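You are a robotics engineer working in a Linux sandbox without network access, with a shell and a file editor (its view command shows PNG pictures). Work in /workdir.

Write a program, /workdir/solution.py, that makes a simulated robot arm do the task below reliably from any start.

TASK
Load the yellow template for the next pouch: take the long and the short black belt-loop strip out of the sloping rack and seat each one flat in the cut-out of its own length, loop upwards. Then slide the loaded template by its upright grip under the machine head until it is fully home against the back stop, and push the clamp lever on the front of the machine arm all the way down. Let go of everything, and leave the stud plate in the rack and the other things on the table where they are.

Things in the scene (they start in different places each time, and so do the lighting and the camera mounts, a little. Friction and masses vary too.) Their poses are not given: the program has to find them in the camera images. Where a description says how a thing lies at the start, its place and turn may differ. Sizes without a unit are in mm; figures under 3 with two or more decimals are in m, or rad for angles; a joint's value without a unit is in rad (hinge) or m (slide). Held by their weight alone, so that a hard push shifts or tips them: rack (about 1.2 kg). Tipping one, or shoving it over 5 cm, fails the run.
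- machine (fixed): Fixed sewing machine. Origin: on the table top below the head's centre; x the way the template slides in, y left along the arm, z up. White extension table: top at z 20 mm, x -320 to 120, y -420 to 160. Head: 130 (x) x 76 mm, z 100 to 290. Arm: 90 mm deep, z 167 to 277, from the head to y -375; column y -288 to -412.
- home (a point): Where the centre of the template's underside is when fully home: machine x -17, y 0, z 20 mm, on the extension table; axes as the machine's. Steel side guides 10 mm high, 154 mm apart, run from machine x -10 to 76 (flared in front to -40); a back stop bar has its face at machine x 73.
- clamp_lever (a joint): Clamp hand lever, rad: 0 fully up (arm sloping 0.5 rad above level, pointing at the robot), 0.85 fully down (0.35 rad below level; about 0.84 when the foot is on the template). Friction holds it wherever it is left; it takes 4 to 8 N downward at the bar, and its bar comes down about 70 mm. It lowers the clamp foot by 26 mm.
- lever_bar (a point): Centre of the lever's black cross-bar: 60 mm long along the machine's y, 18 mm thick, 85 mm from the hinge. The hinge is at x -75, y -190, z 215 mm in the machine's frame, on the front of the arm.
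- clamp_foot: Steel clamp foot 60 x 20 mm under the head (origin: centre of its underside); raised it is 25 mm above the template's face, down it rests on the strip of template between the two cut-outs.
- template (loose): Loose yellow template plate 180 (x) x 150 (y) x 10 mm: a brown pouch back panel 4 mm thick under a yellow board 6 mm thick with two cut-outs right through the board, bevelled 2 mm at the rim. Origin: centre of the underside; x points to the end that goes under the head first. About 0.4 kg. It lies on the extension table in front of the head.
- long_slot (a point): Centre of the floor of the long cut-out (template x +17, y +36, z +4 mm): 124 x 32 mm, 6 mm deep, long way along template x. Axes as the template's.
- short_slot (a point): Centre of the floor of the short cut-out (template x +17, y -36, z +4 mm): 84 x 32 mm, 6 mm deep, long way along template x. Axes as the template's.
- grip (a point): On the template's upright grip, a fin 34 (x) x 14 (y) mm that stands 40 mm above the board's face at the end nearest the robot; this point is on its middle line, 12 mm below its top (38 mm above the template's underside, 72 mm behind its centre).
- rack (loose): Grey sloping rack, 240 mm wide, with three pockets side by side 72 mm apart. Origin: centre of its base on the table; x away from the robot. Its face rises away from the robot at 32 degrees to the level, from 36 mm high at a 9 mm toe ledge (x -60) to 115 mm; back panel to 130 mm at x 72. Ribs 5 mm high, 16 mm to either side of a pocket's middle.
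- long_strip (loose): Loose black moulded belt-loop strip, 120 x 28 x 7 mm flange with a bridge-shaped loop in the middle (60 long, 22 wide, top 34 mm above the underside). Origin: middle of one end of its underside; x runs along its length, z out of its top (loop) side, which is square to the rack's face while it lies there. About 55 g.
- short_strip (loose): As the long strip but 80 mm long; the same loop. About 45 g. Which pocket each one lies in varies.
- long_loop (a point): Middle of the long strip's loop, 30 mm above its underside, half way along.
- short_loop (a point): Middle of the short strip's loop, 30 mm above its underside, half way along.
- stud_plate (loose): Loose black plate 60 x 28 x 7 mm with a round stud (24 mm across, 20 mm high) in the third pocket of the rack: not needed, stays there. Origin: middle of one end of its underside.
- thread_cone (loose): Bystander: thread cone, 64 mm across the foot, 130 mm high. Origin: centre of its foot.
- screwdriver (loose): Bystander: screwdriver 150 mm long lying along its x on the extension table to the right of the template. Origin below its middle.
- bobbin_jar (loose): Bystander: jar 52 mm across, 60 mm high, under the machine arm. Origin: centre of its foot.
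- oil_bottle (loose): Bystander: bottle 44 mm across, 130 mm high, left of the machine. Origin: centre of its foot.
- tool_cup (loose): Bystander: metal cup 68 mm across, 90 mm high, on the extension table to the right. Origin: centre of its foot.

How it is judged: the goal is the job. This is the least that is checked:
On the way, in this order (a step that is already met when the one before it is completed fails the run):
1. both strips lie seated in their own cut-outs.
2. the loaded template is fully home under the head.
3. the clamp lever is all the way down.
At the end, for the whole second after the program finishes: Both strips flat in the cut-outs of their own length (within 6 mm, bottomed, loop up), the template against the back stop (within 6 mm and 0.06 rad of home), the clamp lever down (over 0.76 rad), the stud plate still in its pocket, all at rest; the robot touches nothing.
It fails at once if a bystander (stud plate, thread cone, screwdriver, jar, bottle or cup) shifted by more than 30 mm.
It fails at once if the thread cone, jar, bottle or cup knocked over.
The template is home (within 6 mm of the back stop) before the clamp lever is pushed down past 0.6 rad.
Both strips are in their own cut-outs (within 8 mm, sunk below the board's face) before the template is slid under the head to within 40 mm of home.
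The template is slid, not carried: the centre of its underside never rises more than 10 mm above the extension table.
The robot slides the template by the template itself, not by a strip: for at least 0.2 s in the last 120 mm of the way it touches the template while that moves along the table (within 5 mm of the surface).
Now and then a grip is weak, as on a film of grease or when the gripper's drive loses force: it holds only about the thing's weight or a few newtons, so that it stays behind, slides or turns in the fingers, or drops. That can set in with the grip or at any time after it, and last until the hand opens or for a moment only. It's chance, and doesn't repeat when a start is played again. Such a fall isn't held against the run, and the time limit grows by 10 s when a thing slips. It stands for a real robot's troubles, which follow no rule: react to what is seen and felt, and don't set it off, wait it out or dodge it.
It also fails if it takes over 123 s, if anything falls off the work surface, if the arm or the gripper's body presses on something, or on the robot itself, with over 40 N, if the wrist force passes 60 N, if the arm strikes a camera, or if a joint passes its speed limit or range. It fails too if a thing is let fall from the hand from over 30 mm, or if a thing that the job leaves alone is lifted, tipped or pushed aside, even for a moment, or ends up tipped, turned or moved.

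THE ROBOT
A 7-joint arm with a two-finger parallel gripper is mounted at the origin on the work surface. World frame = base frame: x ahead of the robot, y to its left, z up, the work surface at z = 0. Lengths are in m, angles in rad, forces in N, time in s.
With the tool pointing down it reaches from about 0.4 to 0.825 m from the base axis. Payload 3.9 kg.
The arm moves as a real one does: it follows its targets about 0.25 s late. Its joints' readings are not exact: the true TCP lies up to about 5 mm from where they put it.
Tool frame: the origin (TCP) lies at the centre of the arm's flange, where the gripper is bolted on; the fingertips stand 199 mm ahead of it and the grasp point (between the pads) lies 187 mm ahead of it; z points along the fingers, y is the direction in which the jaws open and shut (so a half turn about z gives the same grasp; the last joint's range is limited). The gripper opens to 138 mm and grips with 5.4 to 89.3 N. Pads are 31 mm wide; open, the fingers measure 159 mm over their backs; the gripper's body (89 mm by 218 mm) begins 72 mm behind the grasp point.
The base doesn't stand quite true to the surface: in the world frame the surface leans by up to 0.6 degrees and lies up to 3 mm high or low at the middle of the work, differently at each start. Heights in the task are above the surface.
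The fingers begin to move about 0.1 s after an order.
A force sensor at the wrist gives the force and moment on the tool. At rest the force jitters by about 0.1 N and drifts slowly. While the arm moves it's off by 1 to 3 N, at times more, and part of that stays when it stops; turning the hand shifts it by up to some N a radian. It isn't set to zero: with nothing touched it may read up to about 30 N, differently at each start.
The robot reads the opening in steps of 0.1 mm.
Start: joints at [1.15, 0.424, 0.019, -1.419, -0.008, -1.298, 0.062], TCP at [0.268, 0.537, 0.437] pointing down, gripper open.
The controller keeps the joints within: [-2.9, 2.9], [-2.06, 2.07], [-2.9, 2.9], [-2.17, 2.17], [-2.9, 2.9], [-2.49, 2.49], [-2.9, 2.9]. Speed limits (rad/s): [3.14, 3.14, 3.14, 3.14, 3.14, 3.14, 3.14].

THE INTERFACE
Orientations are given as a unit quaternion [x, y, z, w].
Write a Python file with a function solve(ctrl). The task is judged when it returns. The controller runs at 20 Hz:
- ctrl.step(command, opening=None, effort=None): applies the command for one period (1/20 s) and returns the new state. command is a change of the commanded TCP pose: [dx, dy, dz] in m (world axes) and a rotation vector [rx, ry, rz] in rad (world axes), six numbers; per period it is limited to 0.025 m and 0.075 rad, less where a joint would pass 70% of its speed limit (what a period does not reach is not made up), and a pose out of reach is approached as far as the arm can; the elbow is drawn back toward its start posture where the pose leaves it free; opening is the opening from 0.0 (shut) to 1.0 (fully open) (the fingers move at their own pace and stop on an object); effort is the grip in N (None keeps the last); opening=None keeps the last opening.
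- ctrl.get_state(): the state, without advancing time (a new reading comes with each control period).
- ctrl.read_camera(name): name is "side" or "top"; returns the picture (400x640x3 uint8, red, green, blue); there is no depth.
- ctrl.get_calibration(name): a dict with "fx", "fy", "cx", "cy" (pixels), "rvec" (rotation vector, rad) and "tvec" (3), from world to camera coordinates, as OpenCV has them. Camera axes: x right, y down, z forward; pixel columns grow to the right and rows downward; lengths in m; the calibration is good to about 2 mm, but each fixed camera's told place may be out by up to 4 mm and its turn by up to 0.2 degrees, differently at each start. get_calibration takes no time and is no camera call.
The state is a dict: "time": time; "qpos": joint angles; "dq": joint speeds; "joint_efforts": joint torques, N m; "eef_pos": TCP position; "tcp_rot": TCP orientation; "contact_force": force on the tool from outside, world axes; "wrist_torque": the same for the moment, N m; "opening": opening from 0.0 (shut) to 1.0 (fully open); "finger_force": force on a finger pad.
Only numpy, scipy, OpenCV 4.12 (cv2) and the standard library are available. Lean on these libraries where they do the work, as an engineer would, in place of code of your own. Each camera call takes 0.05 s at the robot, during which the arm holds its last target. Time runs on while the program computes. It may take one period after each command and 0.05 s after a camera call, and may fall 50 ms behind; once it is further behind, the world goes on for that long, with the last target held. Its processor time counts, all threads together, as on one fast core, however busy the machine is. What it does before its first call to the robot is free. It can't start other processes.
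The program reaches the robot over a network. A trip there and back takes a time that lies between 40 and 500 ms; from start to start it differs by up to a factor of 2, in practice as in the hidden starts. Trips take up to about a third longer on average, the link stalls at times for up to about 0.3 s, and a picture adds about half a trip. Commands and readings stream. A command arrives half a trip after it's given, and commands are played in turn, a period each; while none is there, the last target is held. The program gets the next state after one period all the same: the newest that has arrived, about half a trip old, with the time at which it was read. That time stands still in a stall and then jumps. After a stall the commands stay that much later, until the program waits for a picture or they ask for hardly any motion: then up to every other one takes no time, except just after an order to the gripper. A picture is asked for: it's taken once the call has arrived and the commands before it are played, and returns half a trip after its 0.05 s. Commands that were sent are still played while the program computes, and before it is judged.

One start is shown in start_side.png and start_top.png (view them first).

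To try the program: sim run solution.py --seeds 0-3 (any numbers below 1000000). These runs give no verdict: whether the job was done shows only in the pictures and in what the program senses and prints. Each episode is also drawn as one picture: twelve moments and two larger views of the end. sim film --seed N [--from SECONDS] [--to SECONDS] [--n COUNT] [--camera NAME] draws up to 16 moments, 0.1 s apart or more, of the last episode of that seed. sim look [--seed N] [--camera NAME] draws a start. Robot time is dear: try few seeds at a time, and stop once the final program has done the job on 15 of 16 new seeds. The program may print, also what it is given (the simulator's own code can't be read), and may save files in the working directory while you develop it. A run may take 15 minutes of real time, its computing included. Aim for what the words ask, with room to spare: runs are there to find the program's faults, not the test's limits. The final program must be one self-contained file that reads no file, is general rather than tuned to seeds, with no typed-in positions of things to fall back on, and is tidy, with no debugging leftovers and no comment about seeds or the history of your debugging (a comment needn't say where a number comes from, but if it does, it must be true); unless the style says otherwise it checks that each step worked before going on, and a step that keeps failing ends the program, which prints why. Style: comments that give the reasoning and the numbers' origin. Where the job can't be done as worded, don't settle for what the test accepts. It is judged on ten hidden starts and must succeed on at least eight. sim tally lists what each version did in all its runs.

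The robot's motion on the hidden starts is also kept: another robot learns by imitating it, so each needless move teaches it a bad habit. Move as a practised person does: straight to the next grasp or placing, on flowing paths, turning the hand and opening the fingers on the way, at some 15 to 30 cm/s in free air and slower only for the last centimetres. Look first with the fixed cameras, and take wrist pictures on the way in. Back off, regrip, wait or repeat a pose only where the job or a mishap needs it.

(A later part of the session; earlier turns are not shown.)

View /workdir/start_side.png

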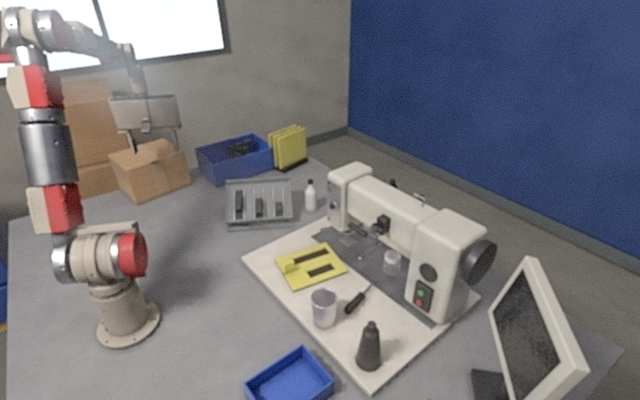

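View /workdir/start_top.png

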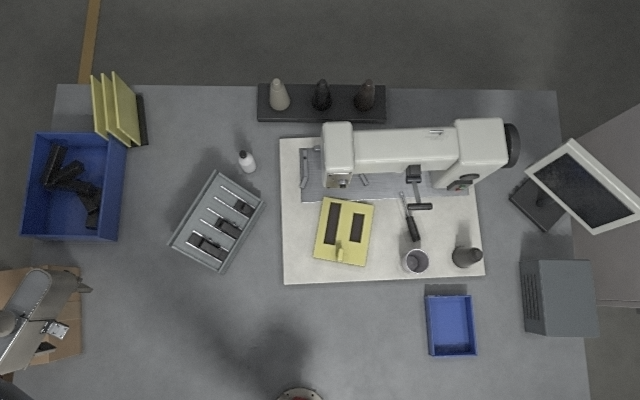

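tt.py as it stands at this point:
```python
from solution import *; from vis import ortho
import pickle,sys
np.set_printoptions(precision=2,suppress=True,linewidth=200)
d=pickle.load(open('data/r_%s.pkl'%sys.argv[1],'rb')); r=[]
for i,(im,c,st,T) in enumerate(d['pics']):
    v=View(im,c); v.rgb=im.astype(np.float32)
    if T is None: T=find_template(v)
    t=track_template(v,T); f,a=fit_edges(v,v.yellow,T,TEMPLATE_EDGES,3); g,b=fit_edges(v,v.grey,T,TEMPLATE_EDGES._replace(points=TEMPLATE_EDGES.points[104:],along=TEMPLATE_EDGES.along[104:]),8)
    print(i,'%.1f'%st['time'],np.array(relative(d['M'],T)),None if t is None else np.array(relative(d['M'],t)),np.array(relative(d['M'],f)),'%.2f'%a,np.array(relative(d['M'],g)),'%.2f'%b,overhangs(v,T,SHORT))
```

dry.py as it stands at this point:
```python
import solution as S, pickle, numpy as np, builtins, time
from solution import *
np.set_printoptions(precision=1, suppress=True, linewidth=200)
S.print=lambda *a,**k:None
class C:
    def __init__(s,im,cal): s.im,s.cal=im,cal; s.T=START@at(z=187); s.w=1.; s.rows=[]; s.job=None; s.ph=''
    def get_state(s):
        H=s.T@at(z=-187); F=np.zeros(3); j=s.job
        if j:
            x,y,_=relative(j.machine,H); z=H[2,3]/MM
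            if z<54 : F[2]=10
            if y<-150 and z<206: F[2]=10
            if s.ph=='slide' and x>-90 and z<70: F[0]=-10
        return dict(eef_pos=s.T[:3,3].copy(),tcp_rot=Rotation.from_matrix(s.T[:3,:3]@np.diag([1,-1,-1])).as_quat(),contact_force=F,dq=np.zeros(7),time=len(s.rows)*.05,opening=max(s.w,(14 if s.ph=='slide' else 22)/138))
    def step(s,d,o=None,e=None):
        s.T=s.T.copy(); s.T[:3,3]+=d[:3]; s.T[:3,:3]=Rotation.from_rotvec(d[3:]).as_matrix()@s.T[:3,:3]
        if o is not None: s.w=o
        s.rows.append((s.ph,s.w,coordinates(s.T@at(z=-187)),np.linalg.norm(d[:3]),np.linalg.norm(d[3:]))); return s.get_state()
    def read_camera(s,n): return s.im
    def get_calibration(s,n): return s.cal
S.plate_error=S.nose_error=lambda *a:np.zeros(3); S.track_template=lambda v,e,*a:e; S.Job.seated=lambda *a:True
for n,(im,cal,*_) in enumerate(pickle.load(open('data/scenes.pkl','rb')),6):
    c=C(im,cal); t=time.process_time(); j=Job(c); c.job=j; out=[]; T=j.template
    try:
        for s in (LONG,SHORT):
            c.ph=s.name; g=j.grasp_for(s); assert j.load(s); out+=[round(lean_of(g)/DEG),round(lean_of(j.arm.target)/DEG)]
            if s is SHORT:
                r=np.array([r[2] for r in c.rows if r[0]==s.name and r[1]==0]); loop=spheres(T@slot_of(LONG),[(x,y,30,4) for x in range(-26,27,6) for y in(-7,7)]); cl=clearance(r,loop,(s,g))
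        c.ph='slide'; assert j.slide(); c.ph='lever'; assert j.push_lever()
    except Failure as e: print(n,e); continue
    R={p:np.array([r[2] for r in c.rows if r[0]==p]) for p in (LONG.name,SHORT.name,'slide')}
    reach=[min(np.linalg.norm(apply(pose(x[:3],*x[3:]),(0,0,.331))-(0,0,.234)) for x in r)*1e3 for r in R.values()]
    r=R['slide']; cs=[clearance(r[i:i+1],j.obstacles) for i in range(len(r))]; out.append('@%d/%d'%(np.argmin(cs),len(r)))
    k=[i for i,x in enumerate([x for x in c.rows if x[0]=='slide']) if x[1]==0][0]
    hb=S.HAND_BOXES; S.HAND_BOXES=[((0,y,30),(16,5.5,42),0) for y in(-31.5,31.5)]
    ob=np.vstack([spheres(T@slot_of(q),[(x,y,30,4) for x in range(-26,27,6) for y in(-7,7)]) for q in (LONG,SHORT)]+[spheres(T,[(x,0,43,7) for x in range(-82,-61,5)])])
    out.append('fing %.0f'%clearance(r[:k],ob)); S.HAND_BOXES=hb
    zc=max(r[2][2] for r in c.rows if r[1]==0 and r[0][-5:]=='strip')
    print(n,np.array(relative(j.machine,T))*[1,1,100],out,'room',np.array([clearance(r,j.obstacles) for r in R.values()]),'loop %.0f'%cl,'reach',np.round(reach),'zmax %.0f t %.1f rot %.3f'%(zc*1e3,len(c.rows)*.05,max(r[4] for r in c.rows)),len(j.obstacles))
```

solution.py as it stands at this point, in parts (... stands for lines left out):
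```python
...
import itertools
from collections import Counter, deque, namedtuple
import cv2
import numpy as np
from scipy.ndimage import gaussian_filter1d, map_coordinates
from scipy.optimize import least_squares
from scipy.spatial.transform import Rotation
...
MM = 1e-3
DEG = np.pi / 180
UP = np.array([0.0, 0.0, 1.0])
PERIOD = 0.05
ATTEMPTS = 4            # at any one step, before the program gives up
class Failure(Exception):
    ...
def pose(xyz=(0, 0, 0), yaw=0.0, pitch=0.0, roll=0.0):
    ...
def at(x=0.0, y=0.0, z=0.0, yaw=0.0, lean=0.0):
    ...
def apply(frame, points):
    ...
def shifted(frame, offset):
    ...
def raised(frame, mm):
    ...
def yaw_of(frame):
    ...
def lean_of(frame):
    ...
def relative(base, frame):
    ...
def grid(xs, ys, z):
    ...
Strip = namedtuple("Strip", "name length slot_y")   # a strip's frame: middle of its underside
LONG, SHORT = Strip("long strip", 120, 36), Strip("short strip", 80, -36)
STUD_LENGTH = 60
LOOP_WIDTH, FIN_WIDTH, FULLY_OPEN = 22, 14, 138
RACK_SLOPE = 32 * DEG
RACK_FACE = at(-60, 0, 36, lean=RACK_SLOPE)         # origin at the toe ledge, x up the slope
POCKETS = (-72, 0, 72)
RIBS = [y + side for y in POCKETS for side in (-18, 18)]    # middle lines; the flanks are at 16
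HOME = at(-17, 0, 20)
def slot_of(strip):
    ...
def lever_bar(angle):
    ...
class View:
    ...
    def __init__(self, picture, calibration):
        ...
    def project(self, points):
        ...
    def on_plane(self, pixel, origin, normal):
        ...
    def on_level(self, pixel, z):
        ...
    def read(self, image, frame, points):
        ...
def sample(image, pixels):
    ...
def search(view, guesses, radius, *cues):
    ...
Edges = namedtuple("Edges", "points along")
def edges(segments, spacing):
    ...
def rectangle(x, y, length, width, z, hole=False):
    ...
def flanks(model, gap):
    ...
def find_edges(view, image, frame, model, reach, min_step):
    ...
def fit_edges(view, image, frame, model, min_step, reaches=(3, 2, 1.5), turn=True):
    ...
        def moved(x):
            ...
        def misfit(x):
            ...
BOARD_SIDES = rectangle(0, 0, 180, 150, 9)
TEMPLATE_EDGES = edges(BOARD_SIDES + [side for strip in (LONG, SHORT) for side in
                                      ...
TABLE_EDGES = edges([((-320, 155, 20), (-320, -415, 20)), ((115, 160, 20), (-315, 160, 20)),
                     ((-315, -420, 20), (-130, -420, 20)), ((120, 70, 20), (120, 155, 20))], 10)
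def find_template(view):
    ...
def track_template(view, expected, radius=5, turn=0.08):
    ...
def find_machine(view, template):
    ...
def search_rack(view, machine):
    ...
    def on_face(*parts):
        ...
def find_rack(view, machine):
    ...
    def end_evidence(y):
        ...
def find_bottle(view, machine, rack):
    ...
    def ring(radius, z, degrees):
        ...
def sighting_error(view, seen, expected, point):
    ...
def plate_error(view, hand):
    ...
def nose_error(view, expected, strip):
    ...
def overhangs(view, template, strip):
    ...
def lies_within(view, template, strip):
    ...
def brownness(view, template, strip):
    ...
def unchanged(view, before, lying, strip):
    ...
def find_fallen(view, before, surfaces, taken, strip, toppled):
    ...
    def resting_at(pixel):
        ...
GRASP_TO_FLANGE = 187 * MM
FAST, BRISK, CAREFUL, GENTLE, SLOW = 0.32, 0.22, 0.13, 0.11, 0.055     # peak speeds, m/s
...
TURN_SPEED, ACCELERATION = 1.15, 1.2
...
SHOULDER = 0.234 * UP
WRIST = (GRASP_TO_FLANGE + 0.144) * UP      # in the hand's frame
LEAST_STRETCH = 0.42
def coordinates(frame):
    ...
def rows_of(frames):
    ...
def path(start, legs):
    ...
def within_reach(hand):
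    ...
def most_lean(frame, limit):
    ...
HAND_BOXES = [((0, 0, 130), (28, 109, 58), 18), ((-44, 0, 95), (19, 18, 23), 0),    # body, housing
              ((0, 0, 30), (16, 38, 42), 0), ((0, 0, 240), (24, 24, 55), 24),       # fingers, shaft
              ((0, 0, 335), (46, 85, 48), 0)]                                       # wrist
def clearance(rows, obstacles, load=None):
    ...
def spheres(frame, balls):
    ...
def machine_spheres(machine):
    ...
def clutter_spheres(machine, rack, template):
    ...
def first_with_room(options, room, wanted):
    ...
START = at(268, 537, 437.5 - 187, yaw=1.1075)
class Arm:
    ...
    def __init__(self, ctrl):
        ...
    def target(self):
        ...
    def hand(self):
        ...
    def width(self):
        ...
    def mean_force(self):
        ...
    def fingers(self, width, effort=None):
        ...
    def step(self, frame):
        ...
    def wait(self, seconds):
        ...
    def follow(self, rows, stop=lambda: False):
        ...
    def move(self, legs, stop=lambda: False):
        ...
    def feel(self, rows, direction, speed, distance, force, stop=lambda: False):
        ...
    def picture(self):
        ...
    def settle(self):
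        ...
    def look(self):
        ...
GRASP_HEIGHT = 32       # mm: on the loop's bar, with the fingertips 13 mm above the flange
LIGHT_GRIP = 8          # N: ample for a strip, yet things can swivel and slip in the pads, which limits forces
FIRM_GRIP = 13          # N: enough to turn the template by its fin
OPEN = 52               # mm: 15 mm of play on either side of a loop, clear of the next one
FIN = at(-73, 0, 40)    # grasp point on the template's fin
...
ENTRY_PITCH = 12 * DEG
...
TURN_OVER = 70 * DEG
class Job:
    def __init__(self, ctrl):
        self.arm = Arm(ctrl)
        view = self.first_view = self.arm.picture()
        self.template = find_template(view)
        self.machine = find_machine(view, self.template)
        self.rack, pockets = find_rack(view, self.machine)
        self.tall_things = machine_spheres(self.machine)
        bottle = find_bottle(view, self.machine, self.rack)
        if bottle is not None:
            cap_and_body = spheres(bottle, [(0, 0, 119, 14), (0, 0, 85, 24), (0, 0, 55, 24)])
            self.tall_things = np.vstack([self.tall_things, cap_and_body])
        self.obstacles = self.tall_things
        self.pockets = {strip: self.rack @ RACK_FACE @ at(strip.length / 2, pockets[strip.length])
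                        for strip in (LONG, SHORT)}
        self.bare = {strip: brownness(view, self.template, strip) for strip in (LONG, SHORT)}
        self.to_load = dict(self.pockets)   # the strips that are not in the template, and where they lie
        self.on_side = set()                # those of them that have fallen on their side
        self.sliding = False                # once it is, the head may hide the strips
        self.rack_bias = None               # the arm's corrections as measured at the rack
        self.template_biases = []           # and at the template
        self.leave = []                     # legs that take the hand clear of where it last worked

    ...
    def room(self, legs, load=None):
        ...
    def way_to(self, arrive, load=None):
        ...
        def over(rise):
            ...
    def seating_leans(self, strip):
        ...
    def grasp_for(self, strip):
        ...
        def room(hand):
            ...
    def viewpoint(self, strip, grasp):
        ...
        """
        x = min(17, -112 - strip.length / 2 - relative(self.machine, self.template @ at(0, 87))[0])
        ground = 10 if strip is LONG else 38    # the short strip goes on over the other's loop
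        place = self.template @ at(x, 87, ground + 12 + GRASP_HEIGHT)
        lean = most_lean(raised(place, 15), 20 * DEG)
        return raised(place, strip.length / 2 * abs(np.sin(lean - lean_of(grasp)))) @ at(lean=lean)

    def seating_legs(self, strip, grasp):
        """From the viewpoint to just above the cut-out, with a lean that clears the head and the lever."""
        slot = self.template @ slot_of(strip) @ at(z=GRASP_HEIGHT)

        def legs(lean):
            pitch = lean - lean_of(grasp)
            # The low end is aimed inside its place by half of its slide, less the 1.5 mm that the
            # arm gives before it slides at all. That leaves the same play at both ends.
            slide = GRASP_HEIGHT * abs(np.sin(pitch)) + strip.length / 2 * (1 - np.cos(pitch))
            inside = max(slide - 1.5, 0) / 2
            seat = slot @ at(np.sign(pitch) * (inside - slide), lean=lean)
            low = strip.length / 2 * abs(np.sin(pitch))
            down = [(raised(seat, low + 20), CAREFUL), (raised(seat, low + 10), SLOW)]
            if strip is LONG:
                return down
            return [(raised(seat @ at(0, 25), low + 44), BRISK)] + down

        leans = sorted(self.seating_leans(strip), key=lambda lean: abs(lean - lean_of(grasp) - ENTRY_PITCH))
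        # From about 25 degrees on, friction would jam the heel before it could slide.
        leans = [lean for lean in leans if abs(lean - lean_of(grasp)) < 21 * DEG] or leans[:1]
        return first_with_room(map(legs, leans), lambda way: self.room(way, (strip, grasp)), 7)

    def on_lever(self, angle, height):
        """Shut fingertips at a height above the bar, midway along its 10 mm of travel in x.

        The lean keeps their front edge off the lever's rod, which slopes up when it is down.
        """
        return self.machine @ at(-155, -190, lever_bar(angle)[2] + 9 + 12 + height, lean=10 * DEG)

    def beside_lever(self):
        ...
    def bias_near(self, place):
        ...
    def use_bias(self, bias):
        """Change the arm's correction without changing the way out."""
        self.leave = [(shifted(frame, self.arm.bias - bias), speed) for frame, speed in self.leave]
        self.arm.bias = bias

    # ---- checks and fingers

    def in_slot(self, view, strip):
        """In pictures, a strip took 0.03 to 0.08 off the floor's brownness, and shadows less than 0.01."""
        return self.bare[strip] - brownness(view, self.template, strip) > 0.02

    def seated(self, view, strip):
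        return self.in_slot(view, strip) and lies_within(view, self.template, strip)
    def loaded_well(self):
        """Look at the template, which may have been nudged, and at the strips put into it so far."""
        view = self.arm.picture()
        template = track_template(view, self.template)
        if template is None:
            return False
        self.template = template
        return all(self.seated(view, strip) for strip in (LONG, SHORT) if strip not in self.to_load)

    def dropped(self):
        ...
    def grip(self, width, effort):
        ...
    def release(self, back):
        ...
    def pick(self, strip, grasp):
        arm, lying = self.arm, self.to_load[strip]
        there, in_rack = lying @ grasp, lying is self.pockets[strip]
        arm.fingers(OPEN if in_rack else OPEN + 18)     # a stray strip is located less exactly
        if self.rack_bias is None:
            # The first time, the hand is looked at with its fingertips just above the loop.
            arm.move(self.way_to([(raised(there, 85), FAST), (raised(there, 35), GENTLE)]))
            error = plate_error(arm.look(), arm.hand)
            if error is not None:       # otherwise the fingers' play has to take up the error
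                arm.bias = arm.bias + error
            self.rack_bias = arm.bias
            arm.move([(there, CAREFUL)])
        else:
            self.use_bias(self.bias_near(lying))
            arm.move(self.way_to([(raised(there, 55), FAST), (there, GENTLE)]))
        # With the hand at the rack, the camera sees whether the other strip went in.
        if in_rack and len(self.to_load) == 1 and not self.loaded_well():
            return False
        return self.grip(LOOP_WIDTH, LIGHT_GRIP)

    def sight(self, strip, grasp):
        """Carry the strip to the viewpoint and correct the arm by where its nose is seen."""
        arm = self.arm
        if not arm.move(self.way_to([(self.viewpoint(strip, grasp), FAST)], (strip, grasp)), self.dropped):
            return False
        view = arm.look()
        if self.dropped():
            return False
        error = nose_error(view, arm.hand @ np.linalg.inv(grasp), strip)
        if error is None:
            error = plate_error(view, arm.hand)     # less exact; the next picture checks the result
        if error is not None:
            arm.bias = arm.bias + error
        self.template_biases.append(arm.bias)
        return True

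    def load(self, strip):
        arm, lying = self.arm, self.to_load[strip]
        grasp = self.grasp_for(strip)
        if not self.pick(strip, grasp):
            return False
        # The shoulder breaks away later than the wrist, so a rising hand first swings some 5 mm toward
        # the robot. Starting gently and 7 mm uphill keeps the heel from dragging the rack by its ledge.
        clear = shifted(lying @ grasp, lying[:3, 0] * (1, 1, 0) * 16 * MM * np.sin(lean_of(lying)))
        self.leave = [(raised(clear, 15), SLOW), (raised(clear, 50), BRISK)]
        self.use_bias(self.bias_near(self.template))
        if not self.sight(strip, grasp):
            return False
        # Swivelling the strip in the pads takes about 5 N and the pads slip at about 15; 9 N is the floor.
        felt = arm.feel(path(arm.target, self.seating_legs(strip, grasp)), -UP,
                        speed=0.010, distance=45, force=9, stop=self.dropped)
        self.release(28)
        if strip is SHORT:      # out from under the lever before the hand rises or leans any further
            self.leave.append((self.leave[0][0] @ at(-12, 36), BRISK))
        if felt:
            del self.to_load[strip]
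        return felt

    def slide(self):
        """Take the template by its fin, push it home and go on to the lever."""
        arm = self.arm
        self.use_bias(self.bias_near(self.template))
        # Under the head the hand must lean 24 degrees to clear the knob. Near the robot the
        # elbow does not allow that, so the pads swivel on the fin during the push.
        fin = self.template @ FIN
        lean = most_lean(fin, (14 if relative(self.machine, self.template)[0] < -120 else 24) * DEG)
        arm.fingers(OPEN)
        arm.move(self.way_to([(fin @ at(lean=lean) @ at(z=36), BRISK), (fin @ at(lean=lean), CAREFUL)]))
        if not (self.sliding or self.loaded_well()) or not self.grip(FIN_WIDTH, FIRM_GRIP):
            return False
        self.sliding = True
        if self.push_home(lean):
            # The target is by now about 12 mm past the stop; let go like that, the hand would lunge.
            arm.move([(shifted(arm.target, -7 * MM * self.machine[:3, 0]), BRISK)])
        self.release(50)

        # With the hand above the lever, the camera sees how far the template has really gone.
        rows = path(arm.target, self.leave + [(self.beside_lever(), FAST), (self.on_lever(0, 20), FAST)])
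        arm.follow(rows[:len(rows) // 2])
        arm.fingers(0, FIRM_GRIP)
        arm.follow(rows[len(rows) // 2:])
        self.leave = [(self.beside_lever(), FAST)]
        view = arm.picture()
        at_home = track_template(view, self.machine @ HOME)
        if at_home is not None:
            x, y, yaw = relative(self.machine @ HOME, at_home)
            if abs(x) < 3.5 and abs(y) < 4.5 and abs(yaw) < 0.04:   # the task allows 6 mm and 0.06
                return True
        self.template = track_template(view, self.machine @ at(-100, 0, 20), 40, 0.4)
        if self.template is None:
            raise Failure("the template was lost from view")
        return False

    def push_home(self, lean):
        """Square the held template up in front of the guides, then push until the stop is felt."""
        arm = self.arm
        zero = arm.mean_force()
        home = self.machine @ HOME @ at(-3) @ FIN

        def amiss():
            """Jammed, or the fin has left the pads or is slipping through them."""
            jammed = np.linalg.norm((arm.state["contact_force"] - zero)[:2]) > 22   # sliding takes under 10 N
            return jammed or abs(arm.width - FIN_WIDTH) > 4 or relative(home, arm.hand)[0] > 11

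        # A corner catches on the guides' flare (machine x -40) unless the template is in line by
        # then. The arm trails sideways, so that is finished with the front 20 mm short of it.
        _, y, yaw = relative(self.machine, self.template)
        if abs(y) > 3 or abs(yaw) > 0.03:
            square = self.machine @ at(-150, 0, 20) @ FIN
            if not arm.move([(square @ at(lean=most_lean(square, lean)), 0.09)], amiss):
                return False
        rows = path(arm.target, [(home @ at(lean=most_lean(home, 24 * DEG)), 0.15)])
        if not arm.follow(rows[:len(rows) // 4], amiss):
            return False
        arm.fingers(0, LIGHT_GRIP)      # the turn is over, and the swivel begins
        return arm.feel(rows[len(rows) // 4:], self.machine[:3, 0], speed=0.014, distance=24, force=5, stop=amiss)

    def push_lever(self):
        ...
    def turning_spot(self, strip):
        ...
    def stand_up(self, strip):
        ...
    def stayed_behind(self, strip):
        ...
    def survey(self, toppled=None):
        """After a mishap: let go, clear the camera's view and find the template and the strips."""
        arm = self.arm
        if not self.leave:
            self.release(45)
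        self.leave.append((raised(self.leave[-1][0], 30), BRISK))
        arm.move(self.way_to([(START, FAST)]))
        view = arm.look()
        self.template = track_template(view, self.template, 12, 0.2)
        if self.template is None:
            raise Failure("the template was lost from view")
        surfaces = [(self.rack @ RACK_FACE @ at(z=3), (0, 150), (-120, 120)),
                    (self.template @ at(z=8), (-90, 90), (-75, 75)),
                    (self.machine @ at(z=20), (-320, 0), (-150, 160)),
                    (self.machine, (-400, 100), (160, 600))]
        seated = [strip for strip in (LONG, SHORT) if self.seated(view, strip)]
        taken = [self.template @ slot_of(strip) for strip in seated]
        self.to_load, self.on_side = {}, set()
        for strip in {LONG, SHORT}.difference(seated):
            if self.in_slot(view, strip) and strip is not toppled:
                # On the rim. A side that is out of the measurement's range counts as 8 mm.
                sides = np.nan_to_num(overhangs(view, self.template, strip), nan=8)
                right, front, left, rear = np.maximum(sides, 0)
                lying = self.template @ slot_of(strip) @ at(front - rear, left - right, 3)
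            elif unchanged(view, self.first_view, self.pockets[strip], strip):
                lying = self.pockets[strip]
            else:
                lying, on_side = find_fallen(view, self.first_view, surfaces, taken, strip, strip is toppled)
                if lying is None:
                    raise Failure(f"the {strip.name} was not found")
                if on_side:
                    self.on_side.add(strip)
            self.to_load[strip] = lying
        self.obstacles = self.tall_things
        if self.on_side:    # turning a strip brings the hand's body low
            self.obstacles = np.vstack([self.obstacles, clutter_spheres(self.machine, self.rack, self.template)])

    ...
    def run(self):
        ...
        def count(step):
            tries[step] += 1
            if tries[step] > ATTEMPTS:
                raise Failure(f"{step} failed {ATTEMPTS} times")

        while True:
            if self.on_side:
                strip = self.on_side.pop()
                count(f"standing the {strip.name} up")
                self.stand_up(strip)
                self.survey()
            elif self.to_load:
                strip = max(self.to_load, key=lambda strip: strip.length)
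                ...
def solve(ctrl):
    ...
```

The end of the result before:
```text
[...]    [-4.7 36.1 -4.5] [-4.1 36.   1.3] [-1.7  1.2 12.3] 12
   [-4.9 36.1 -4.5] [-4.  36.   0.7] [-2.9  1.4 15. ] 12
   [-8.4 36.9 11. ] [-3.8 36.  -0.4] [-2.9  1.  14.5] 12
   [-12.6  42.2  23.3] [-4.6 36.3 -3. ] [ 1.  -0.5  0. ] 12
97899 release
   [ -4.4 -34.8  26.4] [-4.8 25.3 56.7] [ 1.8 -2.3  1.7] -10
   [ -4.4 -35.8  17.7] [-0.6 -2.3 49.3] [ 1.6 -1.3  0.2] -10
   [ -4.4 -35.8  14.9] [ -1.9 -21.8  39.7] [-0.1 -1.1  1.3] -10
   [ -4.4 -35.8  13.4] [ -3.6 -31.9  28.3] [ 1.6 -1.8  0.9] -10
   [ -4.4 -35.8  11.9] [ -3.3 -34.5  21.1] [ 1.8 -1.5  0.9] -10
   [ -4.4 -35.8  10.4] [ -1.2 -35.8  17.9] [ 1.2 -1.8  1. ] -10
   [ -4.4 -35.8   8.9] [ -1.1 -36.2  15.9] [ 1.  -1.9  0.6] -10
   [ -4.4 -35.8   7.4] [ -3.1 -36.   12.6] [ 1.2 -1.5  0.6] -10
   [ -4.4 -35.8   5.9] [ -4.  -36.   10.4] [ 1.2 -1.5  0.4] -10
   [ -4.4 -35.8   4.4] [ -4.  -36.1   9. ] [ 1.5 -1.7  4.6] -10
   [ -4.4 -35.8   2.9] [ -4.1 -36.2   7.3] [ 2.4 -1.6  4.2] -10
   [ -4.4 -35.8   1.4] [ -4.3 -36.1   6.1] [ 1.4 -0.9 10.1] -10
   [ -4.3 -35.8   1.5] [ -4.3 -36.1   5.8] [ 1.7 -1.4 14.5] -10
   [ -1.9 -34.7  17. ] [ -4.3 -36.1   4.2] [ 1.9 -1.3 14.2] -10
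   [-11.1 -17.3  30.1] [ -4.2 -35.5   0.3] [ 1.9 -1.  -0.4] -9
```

```bash
cd /workdir && cat > sv.py <<'E'
from solution import *
import pickle,sys
r=[]
for k in sys.argv[1:]:
    im,c,T=pickle.load(open('data/s_%s.pkl'%k,'rb')); v=View(im,c)
    t,a=fit_edges(v,v.yellow,T,edges(BOARD_SIDES,6),3); p=v.project(apply(t,(0.01,-0.01,.02))).astype(int); Z=9
    o=cv2.resize(im[p[1]-30:p[1]+30,p[0]-40:p[0]+40,::-1],None,fx=Z,fy=Z,interpolation=cv2.INTER_CUBIC); o=cv2.convertScaleAbs(o,alpha=1.5)
    for s in (LONG,SHORT):
        for q in [(x,11,34) for x in(-30,-10,10,30)]+[(30,-11,34),(s.length/2,14,7),(s.length/2,-14,7),(-s.length/2,14,7),(-s.length/2,-14,7)]:
            u=(v.project(apply(t@slot_of(s),np.array(q)*MM))-p+(40,30)+.5)*Z; cv2.circle(o,tuple(u.astype(int).tolist()),2,(0,0,255),-1)
    cv2.putText(o,k,(5,20),0,.7,(255,0,0),2); r.append(o)
r+=[r[0]*0]*(-len(r)%3)
cv2.imwrite('t.png',np.vstack([np.hstack(r[i:i+3]) for i in range(0,len(r),3)]))
E
python3 sv.py 95140 89802 97899; python3 tt.py 97899 | cut -c1-36,112-; python3 - <<'E'
from solution import *
import pickle
np.set_printoptions(precision=2,suppress=True,linewidth=200)
d=pickle.load(open('data/r_89802.pkl','rb'))
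for c,st,b in d['log']:
    if 23<st['time']<26.2:
        R=Rotation.from_quat(st['tcp_rot']); h=st['eef_pos']+R.apply([0,0,.187]); H=pose(c[:3],*c[3:])
        print('%.2f'%st['time'],c[:3]*1e3,'%.0f'%(-c[4]/DEG),'%.0f'%(np.linalg.norm(apply(H,WRIST)-SHOULDER)*1e3),h*1e3,np.array(st['qpos']),'%.2f'%np.abs(st['dq']).max())
E
```

View /workdir/t.png

```text
0 0.3 [-152.34  -27.29   -0.  ] [-15  ] 1.00 [-0.1  -0.7  -0.29  2.21]
1 4.8 [-152.34  -27.29   -0.  ] [-15  ] 1.00 [-0.14 -0.72 -0.31  2.18]
2 8.0 [-152.34  -27.29   -0.  ] [-15  ] 1.00 [-0.19 -0.79 -0.22  2.18]
3 12.3 [-152.34  -27.29   -0.  ] [-1.  ] 1.00 [-0.09 -0.75 -0.34  2.2 ]
4 19.4 [-152.44  -27.14   -0.  ] [-1.  ] 0.74 [-0.19 -0.45 -0.48   nan]
5 26.5 [-152.44  -27.14   -0.  ] [-1.01] 1.00 [-0.04 -1.1  -0.5   2.01]
6 30.6 [-152.92  -27.13   -0.  ] [-1.  ] 0.44 [-0.01 -0.66 -0.32   nan]
7 35.0 [-152.92  -27.13   -0.  ] [-1.01] 0.78 [1.79 0.78 0.47 1.71]
8 42.0 [-151.22  -27.26   -0.  ] Nonn nan]
9 45.1 [-151.22  -27.26   -0.  ] Nonn nan]
23.39 [522.25  -1.09 127.71] 20 461 [522.02  -1.04 127.42] [ 0.6   0.38 -0.57 -2.01  0.18 -0.48  0.19] 0.00
23.44 [522.24  -1.26 127.69] 20 461 [522.05  -1.14 127.41] [ 0.6   0.38 -0.57 -2.01  0.18 -0.48  0.19] 0.01
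23.48 [522.21  -2.33 127.54] 20 462 [522.14  -1.19 127.45] [ 0.6   0.38 -0.57 -2.01  0.18 -0.48  0.19] 0.01
23.53 [522.14  -4.9  127.19] 19 465 [522.2   -1.24 127.48] [ 0.6   0.38 -0.57 -2.01  0.18 -0.48  0.19] 0.00
23.59 [522.02  -9.28 126.6 ] 18 469 [522.14  -1.28 127.44] [ 0.6   0.38 -0.57 -2.01  0.18 -0.48  0.19] 0.00
23.64 [521.85 -15.53 125.75] 17 475 [522.2   -1.3  127.48] [ 0.6   0.38 -0.57 -2.01  0.18 -0.48  0.19] 0.00
23.67 [521.64 -23.5  124.66] 16 483 [522.19  -1.31 127.47] [ 0.6   0.38 -0.57 -2.01  0.18 -0.48  0.19] 0.00
23.74 [521.39 -32.88 123.38] 14 492 [522.16  -1.32 127.46] [ 0.6   0.38 -0.57 -2.01  0.18 -0.48  0.19] 0.00
23.79 [521.1  -43.24 121.97] 12 503 [522.19  -1.33 127.47] [ 0.6   0.38 -0.57 -2.01  0.18 -0.48  0.19] 0.00
23.83 [520.81 -54.08 120.49] 10 514 [522.16  -1.39 127.44] [ 0.6   0.38 -0.57 -2.01  0.18 -0.48  0.19] 0.01
23.89 [520.52 -64.84 119.03] 8 526 [522.2   -2.01 127.48] [ 0.6   0.38 -0.57 -2.01  0.18 -0.48  0.19] 0.05
23.94 [520.25 -74.98 117.65] 6 537 [522.9   -3.8  128.02] [ 0.6   0.38 -0.57 -2.01  0.18 -0.48  0.19] 0.13
23.99 [520.   -84.02 116.42] 4 547 [523.2  -6.4 128.4] [ 0.59  0.38 -0.56 -2.01  0.19 -0.49  0.18] 0.24
24.03 [519.77 -91.65 115.29] 2 556 [522.83  -8.28 127.85] [ 0.57  0.38 -0.56 -2.    0.19 -0.5   0.17] 0.33
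24.09 [519.39 -98.31 113.61] 1 562 [522.38 -12.06 126.82] [ 0.55  0.38 -0.55 -1.99  0.19 -0.52  0.15] 0.49
24.13 [ 518.74 -104.42  110.86] 1 565 [522.39 -16.36 126.19] [ 0.53  0.38 -0.54 -1.98  0.2  -0.54  0.14] 0.60
24.18 [ 517.82 -110.06  107.11] 0 567 [522.4  -22.81 125.25] [ 0.5   0.39 -0.52 -1.97  0.2  -0.57  0.12] 0.71
24.24 [ 516.74 -115.14  102.72] 0 566 [522.38 -31.84 123.89] [ 0.45  0.4  -0.5  -1.94  0.21 -0.61  0.09] 0.80
24.27 [ 515.64 -119.71   98.26] -0 564 [522.4  -37.66 123.05] [ 0.42  0.4  -0.49 -1.93  0.22 -0.63  0.07] 0.81
24.34 [ 514.67 -123.67   94.31] -0 563 [522.34 -49.82 121.36] [ 0.37  0.42 -0.47 -1.9   0.22 -0.69  0.03] 0.81
24.39 [ 513.97 -126.53   90.75] -0 562 [522.27 -59.04 120.05] [ 0.33  0.43 -0.46 -1.87  0.22 -0.73  0.01] 0.80
24.44 [ 513.6  -128.02   87.38] -0 561 [522.14 -68.22 118.75] [ 0.29  0.44 -0.44 -1.85  0.23 -0.77 -0.01] 0.76
24.48 [ 513.51 -128.39   84.37] -0 560 [522.03 -74.13 117.91] [ 0.27  0.45 -0.43 -1.83  0.23 -0.79 -0.03] 0.72
24.54 [ 513.51 -128.39   81.83] -0 559 [521.72 -85.51 115.99] [ 0.22  0.47 -0.42 -1.8   0.23 -0.83 -0.05] 0.63
24.57 [ 513.51 -128.39   79.69] -0 558 [521.37 -91.03 114.83] [ 0.2   0.48 -0.41 -1.79  0.23 -0.85 -0.06] 0.60
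24.64 [ 513.51 -128.39   78.69] -0 558 [ 520.25 -101.85  111.88] [ 0.16  0.49 -0.4  -1.77  0.23 -0.88 -0.08] 0.54
24.69 [ 513.51 -128.39   78.18] -0 558 [ 519.03 -109.8   109.02] [ 0.14  0.5  -0.39 -1.76  0.23 -0.89 -0.09] 0.45
24.74 [ 513.51 -128.39   77.68] -0 557 [ 517.76 -116.14  105.85] [ 0.12  0.51 -0.38 -1.76  0.22 -0.89 -0.1 ] 0.35
24.79 [ 513.51 -128.39   77.18] -0 557 [ 516.86 -120.15  102.29] [ 0.1   0.51 -0.37 -1.76  0.22 -0.89 -0.11] 0.31
24.84 [ 513.51 -128.39   76.68] -0 557 [ 515.5  -123.97   98.78] [ 0.09  0.52 -0.36 -1.76  0.22 -0.89 -0.11] 0.27
24.88 [ 513.51 -128.39   76.18] -0 557 [ 515.12 -123.46   96.48] [ 0.08  0.52 -0.36 -1.76  0.22 -0.89 -0.11] 0.13
24.94 [ 513.51 -128.39   75.68] -0 557 [ 517.6  -122.24   92.98] [ 0.08  0.53 -0.35 -1.76  0.22 -0.89 -0.13] 0.19
24.98 [ 513.51 -128.39   75.18] -0 557 [ 519.72 -123.21   91.45] [ 0.07  0.53 -0.34 -1.76  0.22 -0.88 -0.12] 0.40
25.04 [ 513.51 -128.39   74.68] -0 556 [ 519.47 -122.48   88.2 ] [ 0.06  0.53 -0.33 -1.76  0.22 -0.88 -0.12] 0.13
25.09 [ 513.51 -128.39   74.18] -0 556 [ 519.4  -122.31   85.89] [ 0.06  0.53 -0.32 -1.76  0.22 -0.87 -0.12] 0.12
25.13 [ 513.51 -128.39   73.68] -0 556 [ 519.37 -122.2    84.37] [ 0.05  0.53 -0.32 -1.76  0.22 -0.87 -0.12] 0.12
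25.16 [ 513.51 -128.39   73.18] -0 556 [ 519.34 -122.16   83.6 ] [ 0.05  0.53 -0.32 -1.76  0.22 -0.87 -0.12] 0.11
25.22 [ 513.51 -128.39   72.68] -0 556 [ 519.33 -122.09   82.09] [ 0.05  0.53 -0.31 -1.77  0.21 -0.87 -0.12] 0.10
25.29 [ 513.51 -128.39   72.18] -0 556 [ 519.41 -122.06   80.66] [ 0.04  0.53 -0.3  -1.77  0.21 -0.86 -0.11] 0.10
25.34 [ 513.51 -128.39   71.68] -0 556 [ 519.44 -122.07   79.84] [ 0.04  0.53 -0.3  -1.77  0.21 -0.86 -0.11] 0.09
25.39 [ 513.51 -128.39   71.18] -0 555 [ 519.42 -122.06   79.01] [ 0.04  0.53 -0.29 -1.77  0.21 -0.86 -0.11] 0.09
25.43 [ 513.51 -128.39   70.68] -0 555 [ 519.43 -122.06   78.38] [ 0.03  0.53 -0.29 -1.77  0.2  -0.86 -0.11] 0.09
25.49 [ 513.51 -128.39   70.18] -0 555 [ 519.4  -122.07   77.55] [ 0.03  0.53 -0.29 -1.77  0.2  -0.86 -0.11] 0.08
25.52 [ 513.51 -128.39   69.68] -0 555 [ 519.38 -122.08   77.14] [ 0.03  0.53 -0.28 -1.78  0.2  -0.85 -0.1 ] 0.07
25.58 [ 513.51 -128.39   69.18] -0 555 [ 519.36 -122.09   76.4 ] [ 0.03  0.53 -0.28 -1.78  0.2  -0.85 -0.1 ] 0.07
25.64 [ 513.51 -128.39   68.68] -0 555 [ 519.32 -122.1    75.67] [ 0.02  0.53 -0.27 -1.78  0.19 -0.85 -0.1 ] 0.08
25.68 [ 513.51 -128.39   68.18] -0 554 [ 519.31 -122.1    75.16] [ 0.02  0.53 -0.27 -1.78  0.19 -0.85 -0.1 ] 0.07
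25.72 [ 513.51 -128.39   67.68] -0 554 [ 519.28 -122.12   74.72] [ 0.02  0.53 -0.27 -1.78  0.19 -0.85 -0.1 ] 0.07
25.79 [ 513.51 -128.39   67.18] -0 554 [ 519.24 -122.11   73.77] [ 0.01  0.53 -0.26 -1.78  0.19 -0.85 -0.09] 0.07
25.82 [ 513.51 -128.39   66.68] -0 554 [ 519.23 -122.13   73.46] [ 0.01  0.53 -0.26 -1.78  0.18 -0.85 -0.09] 0.08
25.87 [ 513.51 -128.39   66.18] -0 554 [ 519.21 -122.14   72.84] [ 0.01  0.53 -0.26 -1.78  0.18 -0.84 -0.09] 0.07
25.94 [ 513.51 -128.39   65.68] -0 554 [ 519.16 -122.15   71.91] [ 0.01  0.53 -0.25 -1.78  0.18 -0.84 -0.09] 0.07
25.97 [ 513.51 -128.39   65.18] -0 554 [ 519.15 -122.13   71.61] [ 0.01  0.53 -0.25 -1.78  0.18 -0.84 -0.09] 0.08
26.04 [ 513.51 -128.39   64.68] -0 553 [ 519.12 -122.15   70.71] [ 0.    0.53 -0.24 -1.79  0.17 -0.84 -0.08] 0.07
26.08 [ 513.51 -128.39   64.18] -0 553 [ 519.09 -122.15   70.22] [ 0.    0.53 -0.24 -1.79  0.17 -0.84 -0.08] 0.07
26.13 [ 513.51 -128.39   63.68] -0 553 [ 519.11 -122.16   69.67] [-0.    0.53 -0.24 -1.79  0.17 -0.84 -0.08] 0.07
26.18 [ 513.51 -128.39   63.18] -0 553 [ 519.15 -122.17   69.21] [-0.    0.53 -0.24 -1.79  0.17 -0.83 -0.08] 0.07
```

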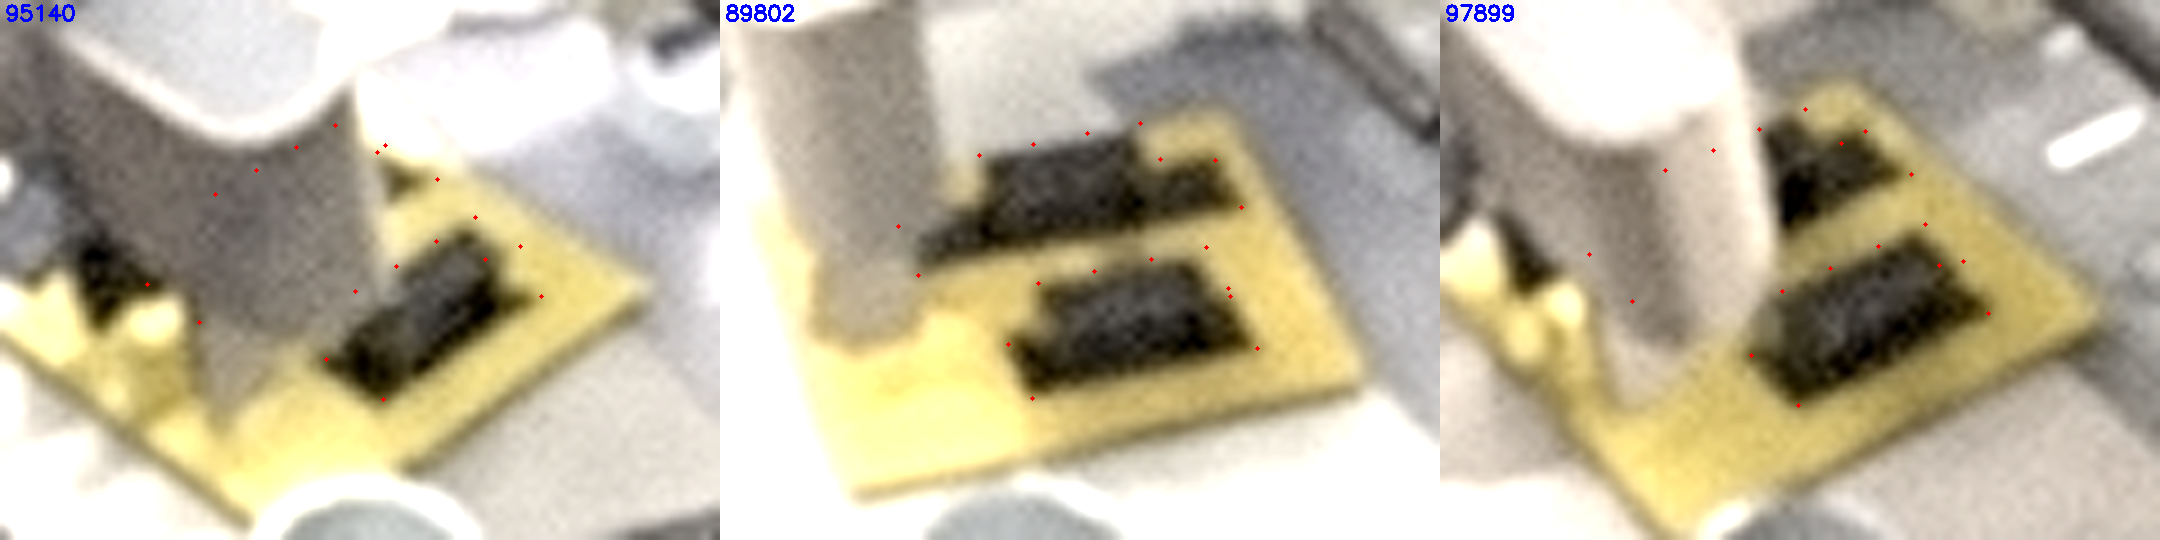

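```bash
cd /workdir && python3 - <<'E'
s=open('solution.py').read()
def rep(a,b):
    global s
    assert s.count(a)==1,(s.count(a),a); s=s.replace(a,b)
a=s.index("    def seating_legs"); b=s.index("    def on_lever")
s=s[:a]+'''    def entry(self, strip, grasp):
        """Legs from the viewpoint to just above the cut-out, and the room (mm) they leave to head and lever."""
        slot = self.template @ slot_of(strip) @ at(z=GRASP_HEIGHT)

        def plan(lean):
            pitch = lean - lean_of(grasp)
            # The low end is aimed inside its place by half of its slide, less the 1.5 mm that the
            # arm gives before it slides at all. That leaves the same play at both ends.
            slide = GRASP_HEIGHT * abs(np.sin(pitch)) + strip.length / 2 * (1 - np.cos(pitch))
            inside = max(slide - 1.5, 0) / 2
            seat = slot @ at(np.sign(pitch) * (inside - slide), lean=lean)
            low = strip.length / 2 * abs(np.sin(pitch))
            legs = [(raised(seat, low + 20), CAREFUL), (raised(seat, low + 10), SLOW)]
            if strip is SHORT:      # over the other strip's loop
                legs.insert(0, (raised(seat @ at(0, 25), low + 44), BRISK))
            rows = np.vstack([path(self.viewpoint(strip, grasp), legs), rows_of([seat])])
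            return legs, clearance(rows, self.obstacles, (strip, grasp))

        # Within 4 degrees of the wanted pitch: much steeper, friction jams the heel before it slides.
        leans = sorted(self.seating_leans(strip), key=lambda lean: abs(lean - lean_of(grasp) - ENTRY_PITCH))
        return first_with_room(map(plan, leans[:5]), lambda option: option[1], 9)

    def cramped(self, strip):
        """Far to the right, the short cut-out is under the lever's bar. The arm sways by up to 5 mm."""
        return self.entry(strip, self.grasp_for(strip))[1] < 7

'''+s[b:]
rep('''        felt = arm.feel(path(arm.target, self.seating_legs(strip, grasp)), -UP,
                        speed=0.010, distance=45, force=9, stop=self.dropped)''','''        legs, _ = self.entry(strip, grasp)
        felt = arm.feel(path(arm.target, legs), -UP, speed=0.010, distance=45, force=9, stop=self.dropped)''')
rep('''        self.template_biases.append(arm.bias)
        return True''','''        if self.to_load[strip] is self.pockets[strip]:
            self.template_biases.append(arm.bias)
        else:   # a stray strip may be held off centre, and taking it off the rim may have dragged the template
            self.find_template_again(view)
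        return True''')
rep('''        view = self.arm.picture()
        template = track_template(view, self.template)
        if template is None:
            return False
        self.template = template
        return all(''','''        view = self.arm.picture()
        self.find_template_again(view)
        return all(''')
rep('''        self.template = track_template(view, self.template, 12, 0.2)
        if self.template is None:
            raise Failure("the template was lost from view")
''','''        self.find_template_again(view)
''')
rep('''        self.template = track_template(view, self.machine @ at(-100, 0, 20), 40, 0.4)
        if self.template is None:
            raise Failure("the template was lost from view")
''','''        self.find_template_again(view)
''')
rep('''    def in_slot(self, view, strip):''','''    def find_template_again(self, view):
        """Where it is expected, or else anywhere on its way to the machine."""
        for where in ((self.template, 5, 0.08), (self.machine @ at(-120, 0, 20), 45, 0.5)):
            found = track_template(view, *where)
            if found is not None:
                self.template = found
                return
        raise Failure("the template was lost from view")

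    def in_slot(self, view, strip):''')
a=s.index("    def slide(self):"); b=s.index("        if self.push_home(lean):")
s=s[:a]+'''    def reach_fin(self):
        """Put the open fingers around the template's fin."""
        # Under the head the hand must lean 24 degrees to clear the knob. Near the robot the
        # elbow does not allow that, so the pads swivel on the fin during the push.
        fin = self.template @ FIN
        fin = fin @ at(lean=most_lean(fin, (14 if relative(self.machine, self.template)[0] < -120 else 24) * DEG))
        self.use_bias(self.bias_near(self.template))
        self.arm.fingers(OPEN)
        self.arm.move(self.way_to([(fin @ at(z=36), BRISK), (fin, CAREFUL)]))

    def line_up(self, y, stop=lambda: False):
        """Slide the held template square to the machine, its front 20 mm short of the guides' flare."""
        self.template = self.machine @ at(-150, y, 20)
        fin = self.template @ FIN
        return self.arm.move([(fin @ at(lean=most_lean(fin, lean_of(self.arm.target))), 0.09)], stop)

    def make_room(self):
        """Slide the template out from under the lever. The picture at the next pick checks where it is."""
        self.reach_fin()
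        held = self.grip(FIN_WIDTH, FIRM_GRIP)
        if held:
            self.line_up(15)
            self.arm.settle()
        self.release(45)
        return held

    def slide(self):
        """Take the template by its fin, push it home and go on to the lever."""
        arm = self.arm
        self.reach_fin()
        if not (self.sliding or self.loaded_well()) or not self.grip(FIN_WIDTH, FIRM_GRIP):
            return False
        self.sliding = True
'''+s[b:]
rep("if self.push_home(lean):","if self.push_home():")
rep("def push_home(self, lean):","def push_home(self):")
a=s.index("        # A corner catches on"); b=s.index("        rows = path(arm.target, [(home @")
s=s[:a]+'''        # A corner catches on the flare unless the template is in line by then, and the arm trails
        # sideways when it moves. So the lining up is finished before the push begins.
        _, y, yaw = relative(self.machine, self.template)
        if (abs(y) > 3 or abs(yaw) > 0.03) and not self.line_up(0, amiss):
            return False
'''+s[b:]
rep('''            elif self.to_load:
                strip = max(''','''            elif self.to_load.keys() == {SHORT} and self.cramped(SHORT):
                count("moving the template clear of the lever")
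                if not self.make_room() or self.to_load[SHORT] is not self.pockets[SHORT]:
                    self.survey()
            elif self.to_load:
                strip = max(''')
rep('''        if in_rack and len(self.to_load) == 1 and not self.loaded_well():''','''        if in_rack and len(self.to_load) == 1 and (not self.loaded_well() or self.cramped(strip, grasp)):''')
rep('''    def cramped(self, strip):''','''    def cramped(self, strip, grasp):''')
rep("self.entry(strip, self.grasp_for(strip))[1] < 7","self.entry(strip, grasp)[1] < 7")
rep("self.cramped(SHORT):","self.cramped(SHORT, self.grasp_for(SHORT)):")
open('solution.py','w').write(s)
E
python3 - <<'E'
s=open('/workdir/dry.py').read()
s=s.replace("            c.ph=s.name; g=","            t0=time.process_time(); rm=j.entry(s,j.grasp_for(s))[1]; out.append('r%.1f %.0fms'%(rm,(time.process_time()-t0)*1e3))\n            if s is SHORT and rm<7:\n                c.ph='slide'; j.make_room(); T=j.template; out.append('ROOM'); mr=np.array([r[2] for r in c.rows if r[0]=='slide']); out.append('%.0f'%clearance(mr,j.obstacles)); c.rows=[r for r in c.rows if r[0]!='slide']\n            c.ph=s.name; g=")
open('/workdir/dry.py','w').write(s)
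E
cd /workdir; python3 dry.py 2>&1 | grep -v WARN > dry.txt; grep -v room dry.txt; sed -E "s/, '@[0-9\/]+'//" dry.txt | cut -c1-170 | grep -E "ROOM|'r[0-9]\.|'r1[01]\."
```

```text
20 [-172.8  -25.4   27.1] ['r47.1 3ms', 0, 12, 'r10.8 6ms', -18, -6, 'fing 12'] room [51.2 10.8 12.7] loop 13 reach [431. 436. 430.] zmax 143 t 25.0 rot 0.048 76
28 [-185.9   -8.6   25.3] ['r57.7 3ms', 0, 12, 'r11.7 8ms', -14, -4, 'fing 12'] room [67.8 11.7 12.7] loop 13 reach [448. 462. 430.] zmax 142 t 24.0 rot 0.057 76
29 [-150.   15.    0.] ['r41.3 3ms', -2, 10, 'r-2.1 10ms', 'ROOM', '66', -14, -2, 'fing 13'] room [63.7 15.2 15.2] loop 14 reach [420. 433. 428.] zmax 143 t 24.8 rot 0.05
33 [-163.   -10.9    2.6] ['r33.2 3ms', -2, 10, 'r9.0 14ms', -22, -10, 'fing 11'] room [47.2  9.  10.3] loop 13 reach [437. 501. 433.] zmax 142 t 23.8 rot 0.057 76
35 [-181.7  -32.3   23.4] ['r52.5 3ms', 0, 12, 'r11.4 8ms', -24, -12, 'fing 10'] room [55.7 11.4 11.4] loop 13 reach [437. 459. 430.] zmax 143 t 25.7 rot 0.057 76
36 [-161.1    0.3   21.8] ['r37.3 3ms', 0, 12, 'r9.9 3ms', 0, 12, 'fing 10'] room [43.1  9.9 11. ] loop 13 reach [452. 435. 431.] zmax 142 t 23.5 rot 0.057 76
38 [-150.   15.   -0.] ['r26.6 3ms', 0, 12, 'r-0.3 14ms', 'ROOM', '46', -12, 0, 'fing 13'] room [39.4 19.5 17.1] loop 14 reach [439. 420. 431.] zmax 141 t 24.8 rot 0.053 
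41 [-154.3  -10.4    6.5] ['r28.7 3ms', 0, 12, 'r10.0 10ms', -16, -6, 'fing 12'] room [40.9  9.8  9.8] loop 13 reach [473. 499. 462.] zmax 143 t 24.6 rot 0.057 76
46 [-152.5  -25.    15.7] ['r29.2 3ms', 0, 12, 'r9.7 8ms', -16, -6, 'fing 12'] room [40.5  9.4  9.4] loop 13 reach [469. 531. 483.] zmax 143 t 24.2 rot 0.050 76
51 [-158.1  -16.4   12.9] ['r32.1 3ms', 0, 12, 'r10.8 6ms', -18, -6, 'fing 12'] room [44.8 10.8 13. ] loop 13 reach [427. 459. 446.] zmax 144 t 26.3 rot 0.050 76
58 [-150.   15.   -0.] ['r24.6 3ms', 0, 12, 'r-2.4 10ms', 'ROOM', '47', -14, -2, 'fing 13'] room [40.1 15.2 15.2] loop 14 reach [421. 430. 428.] zmax 143 t 25.3 rot 0.057
60 [-156.3    3.9   26.9] ['r36.1 3ms', 0, 12, 'r10.6 3ms', 0, 12, 'fing 10'] room [36.1 10.6 12. ] loop 13 reach [479. 499. 467.] zmax 143 t 24.0 rot 0.057 76
64 [-150.   15.   -0.] ['r27.9 3ms', 0, 12, 'r5.3 13ms', 'ROOM', '47', -6, 6, 'fing 11'] room [40.6 26.  17.1] loop 14 reach [444. 420. 444.] zmax 143 t 24.8 rot 0.057 76
67 [-164.3   -4.8   -7.9] ['r31.9 3ms', 0, 12, 'r9.4 9ms', -12, 4, 'fing 12'] room [51.4  9.4 10.7] loop 14 reach [432. 438. 433.] zmax 141 t 24.7 rot 0.057 76
74 [-164.2   -0.4   14.5] ['r36.7 3ms', 0, 12, 'r11.3 3ms', 0, 12, 'fing 10'] room [48.2 11.3 12.9] loop 13 reach [445. 475. 429.] zmax 143 t 23.8 rot 0.057 76
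76 [-182.3  -16.    26.5] ['r54.7 3ms', 0, 12, 'r10.9 6ms', -18, -6, 'fing 12'] room [62.6 10.9 13. ] loop 13 reach [470. 483. 438.] zmax 143 t 25.8 rot 0.050 76
```

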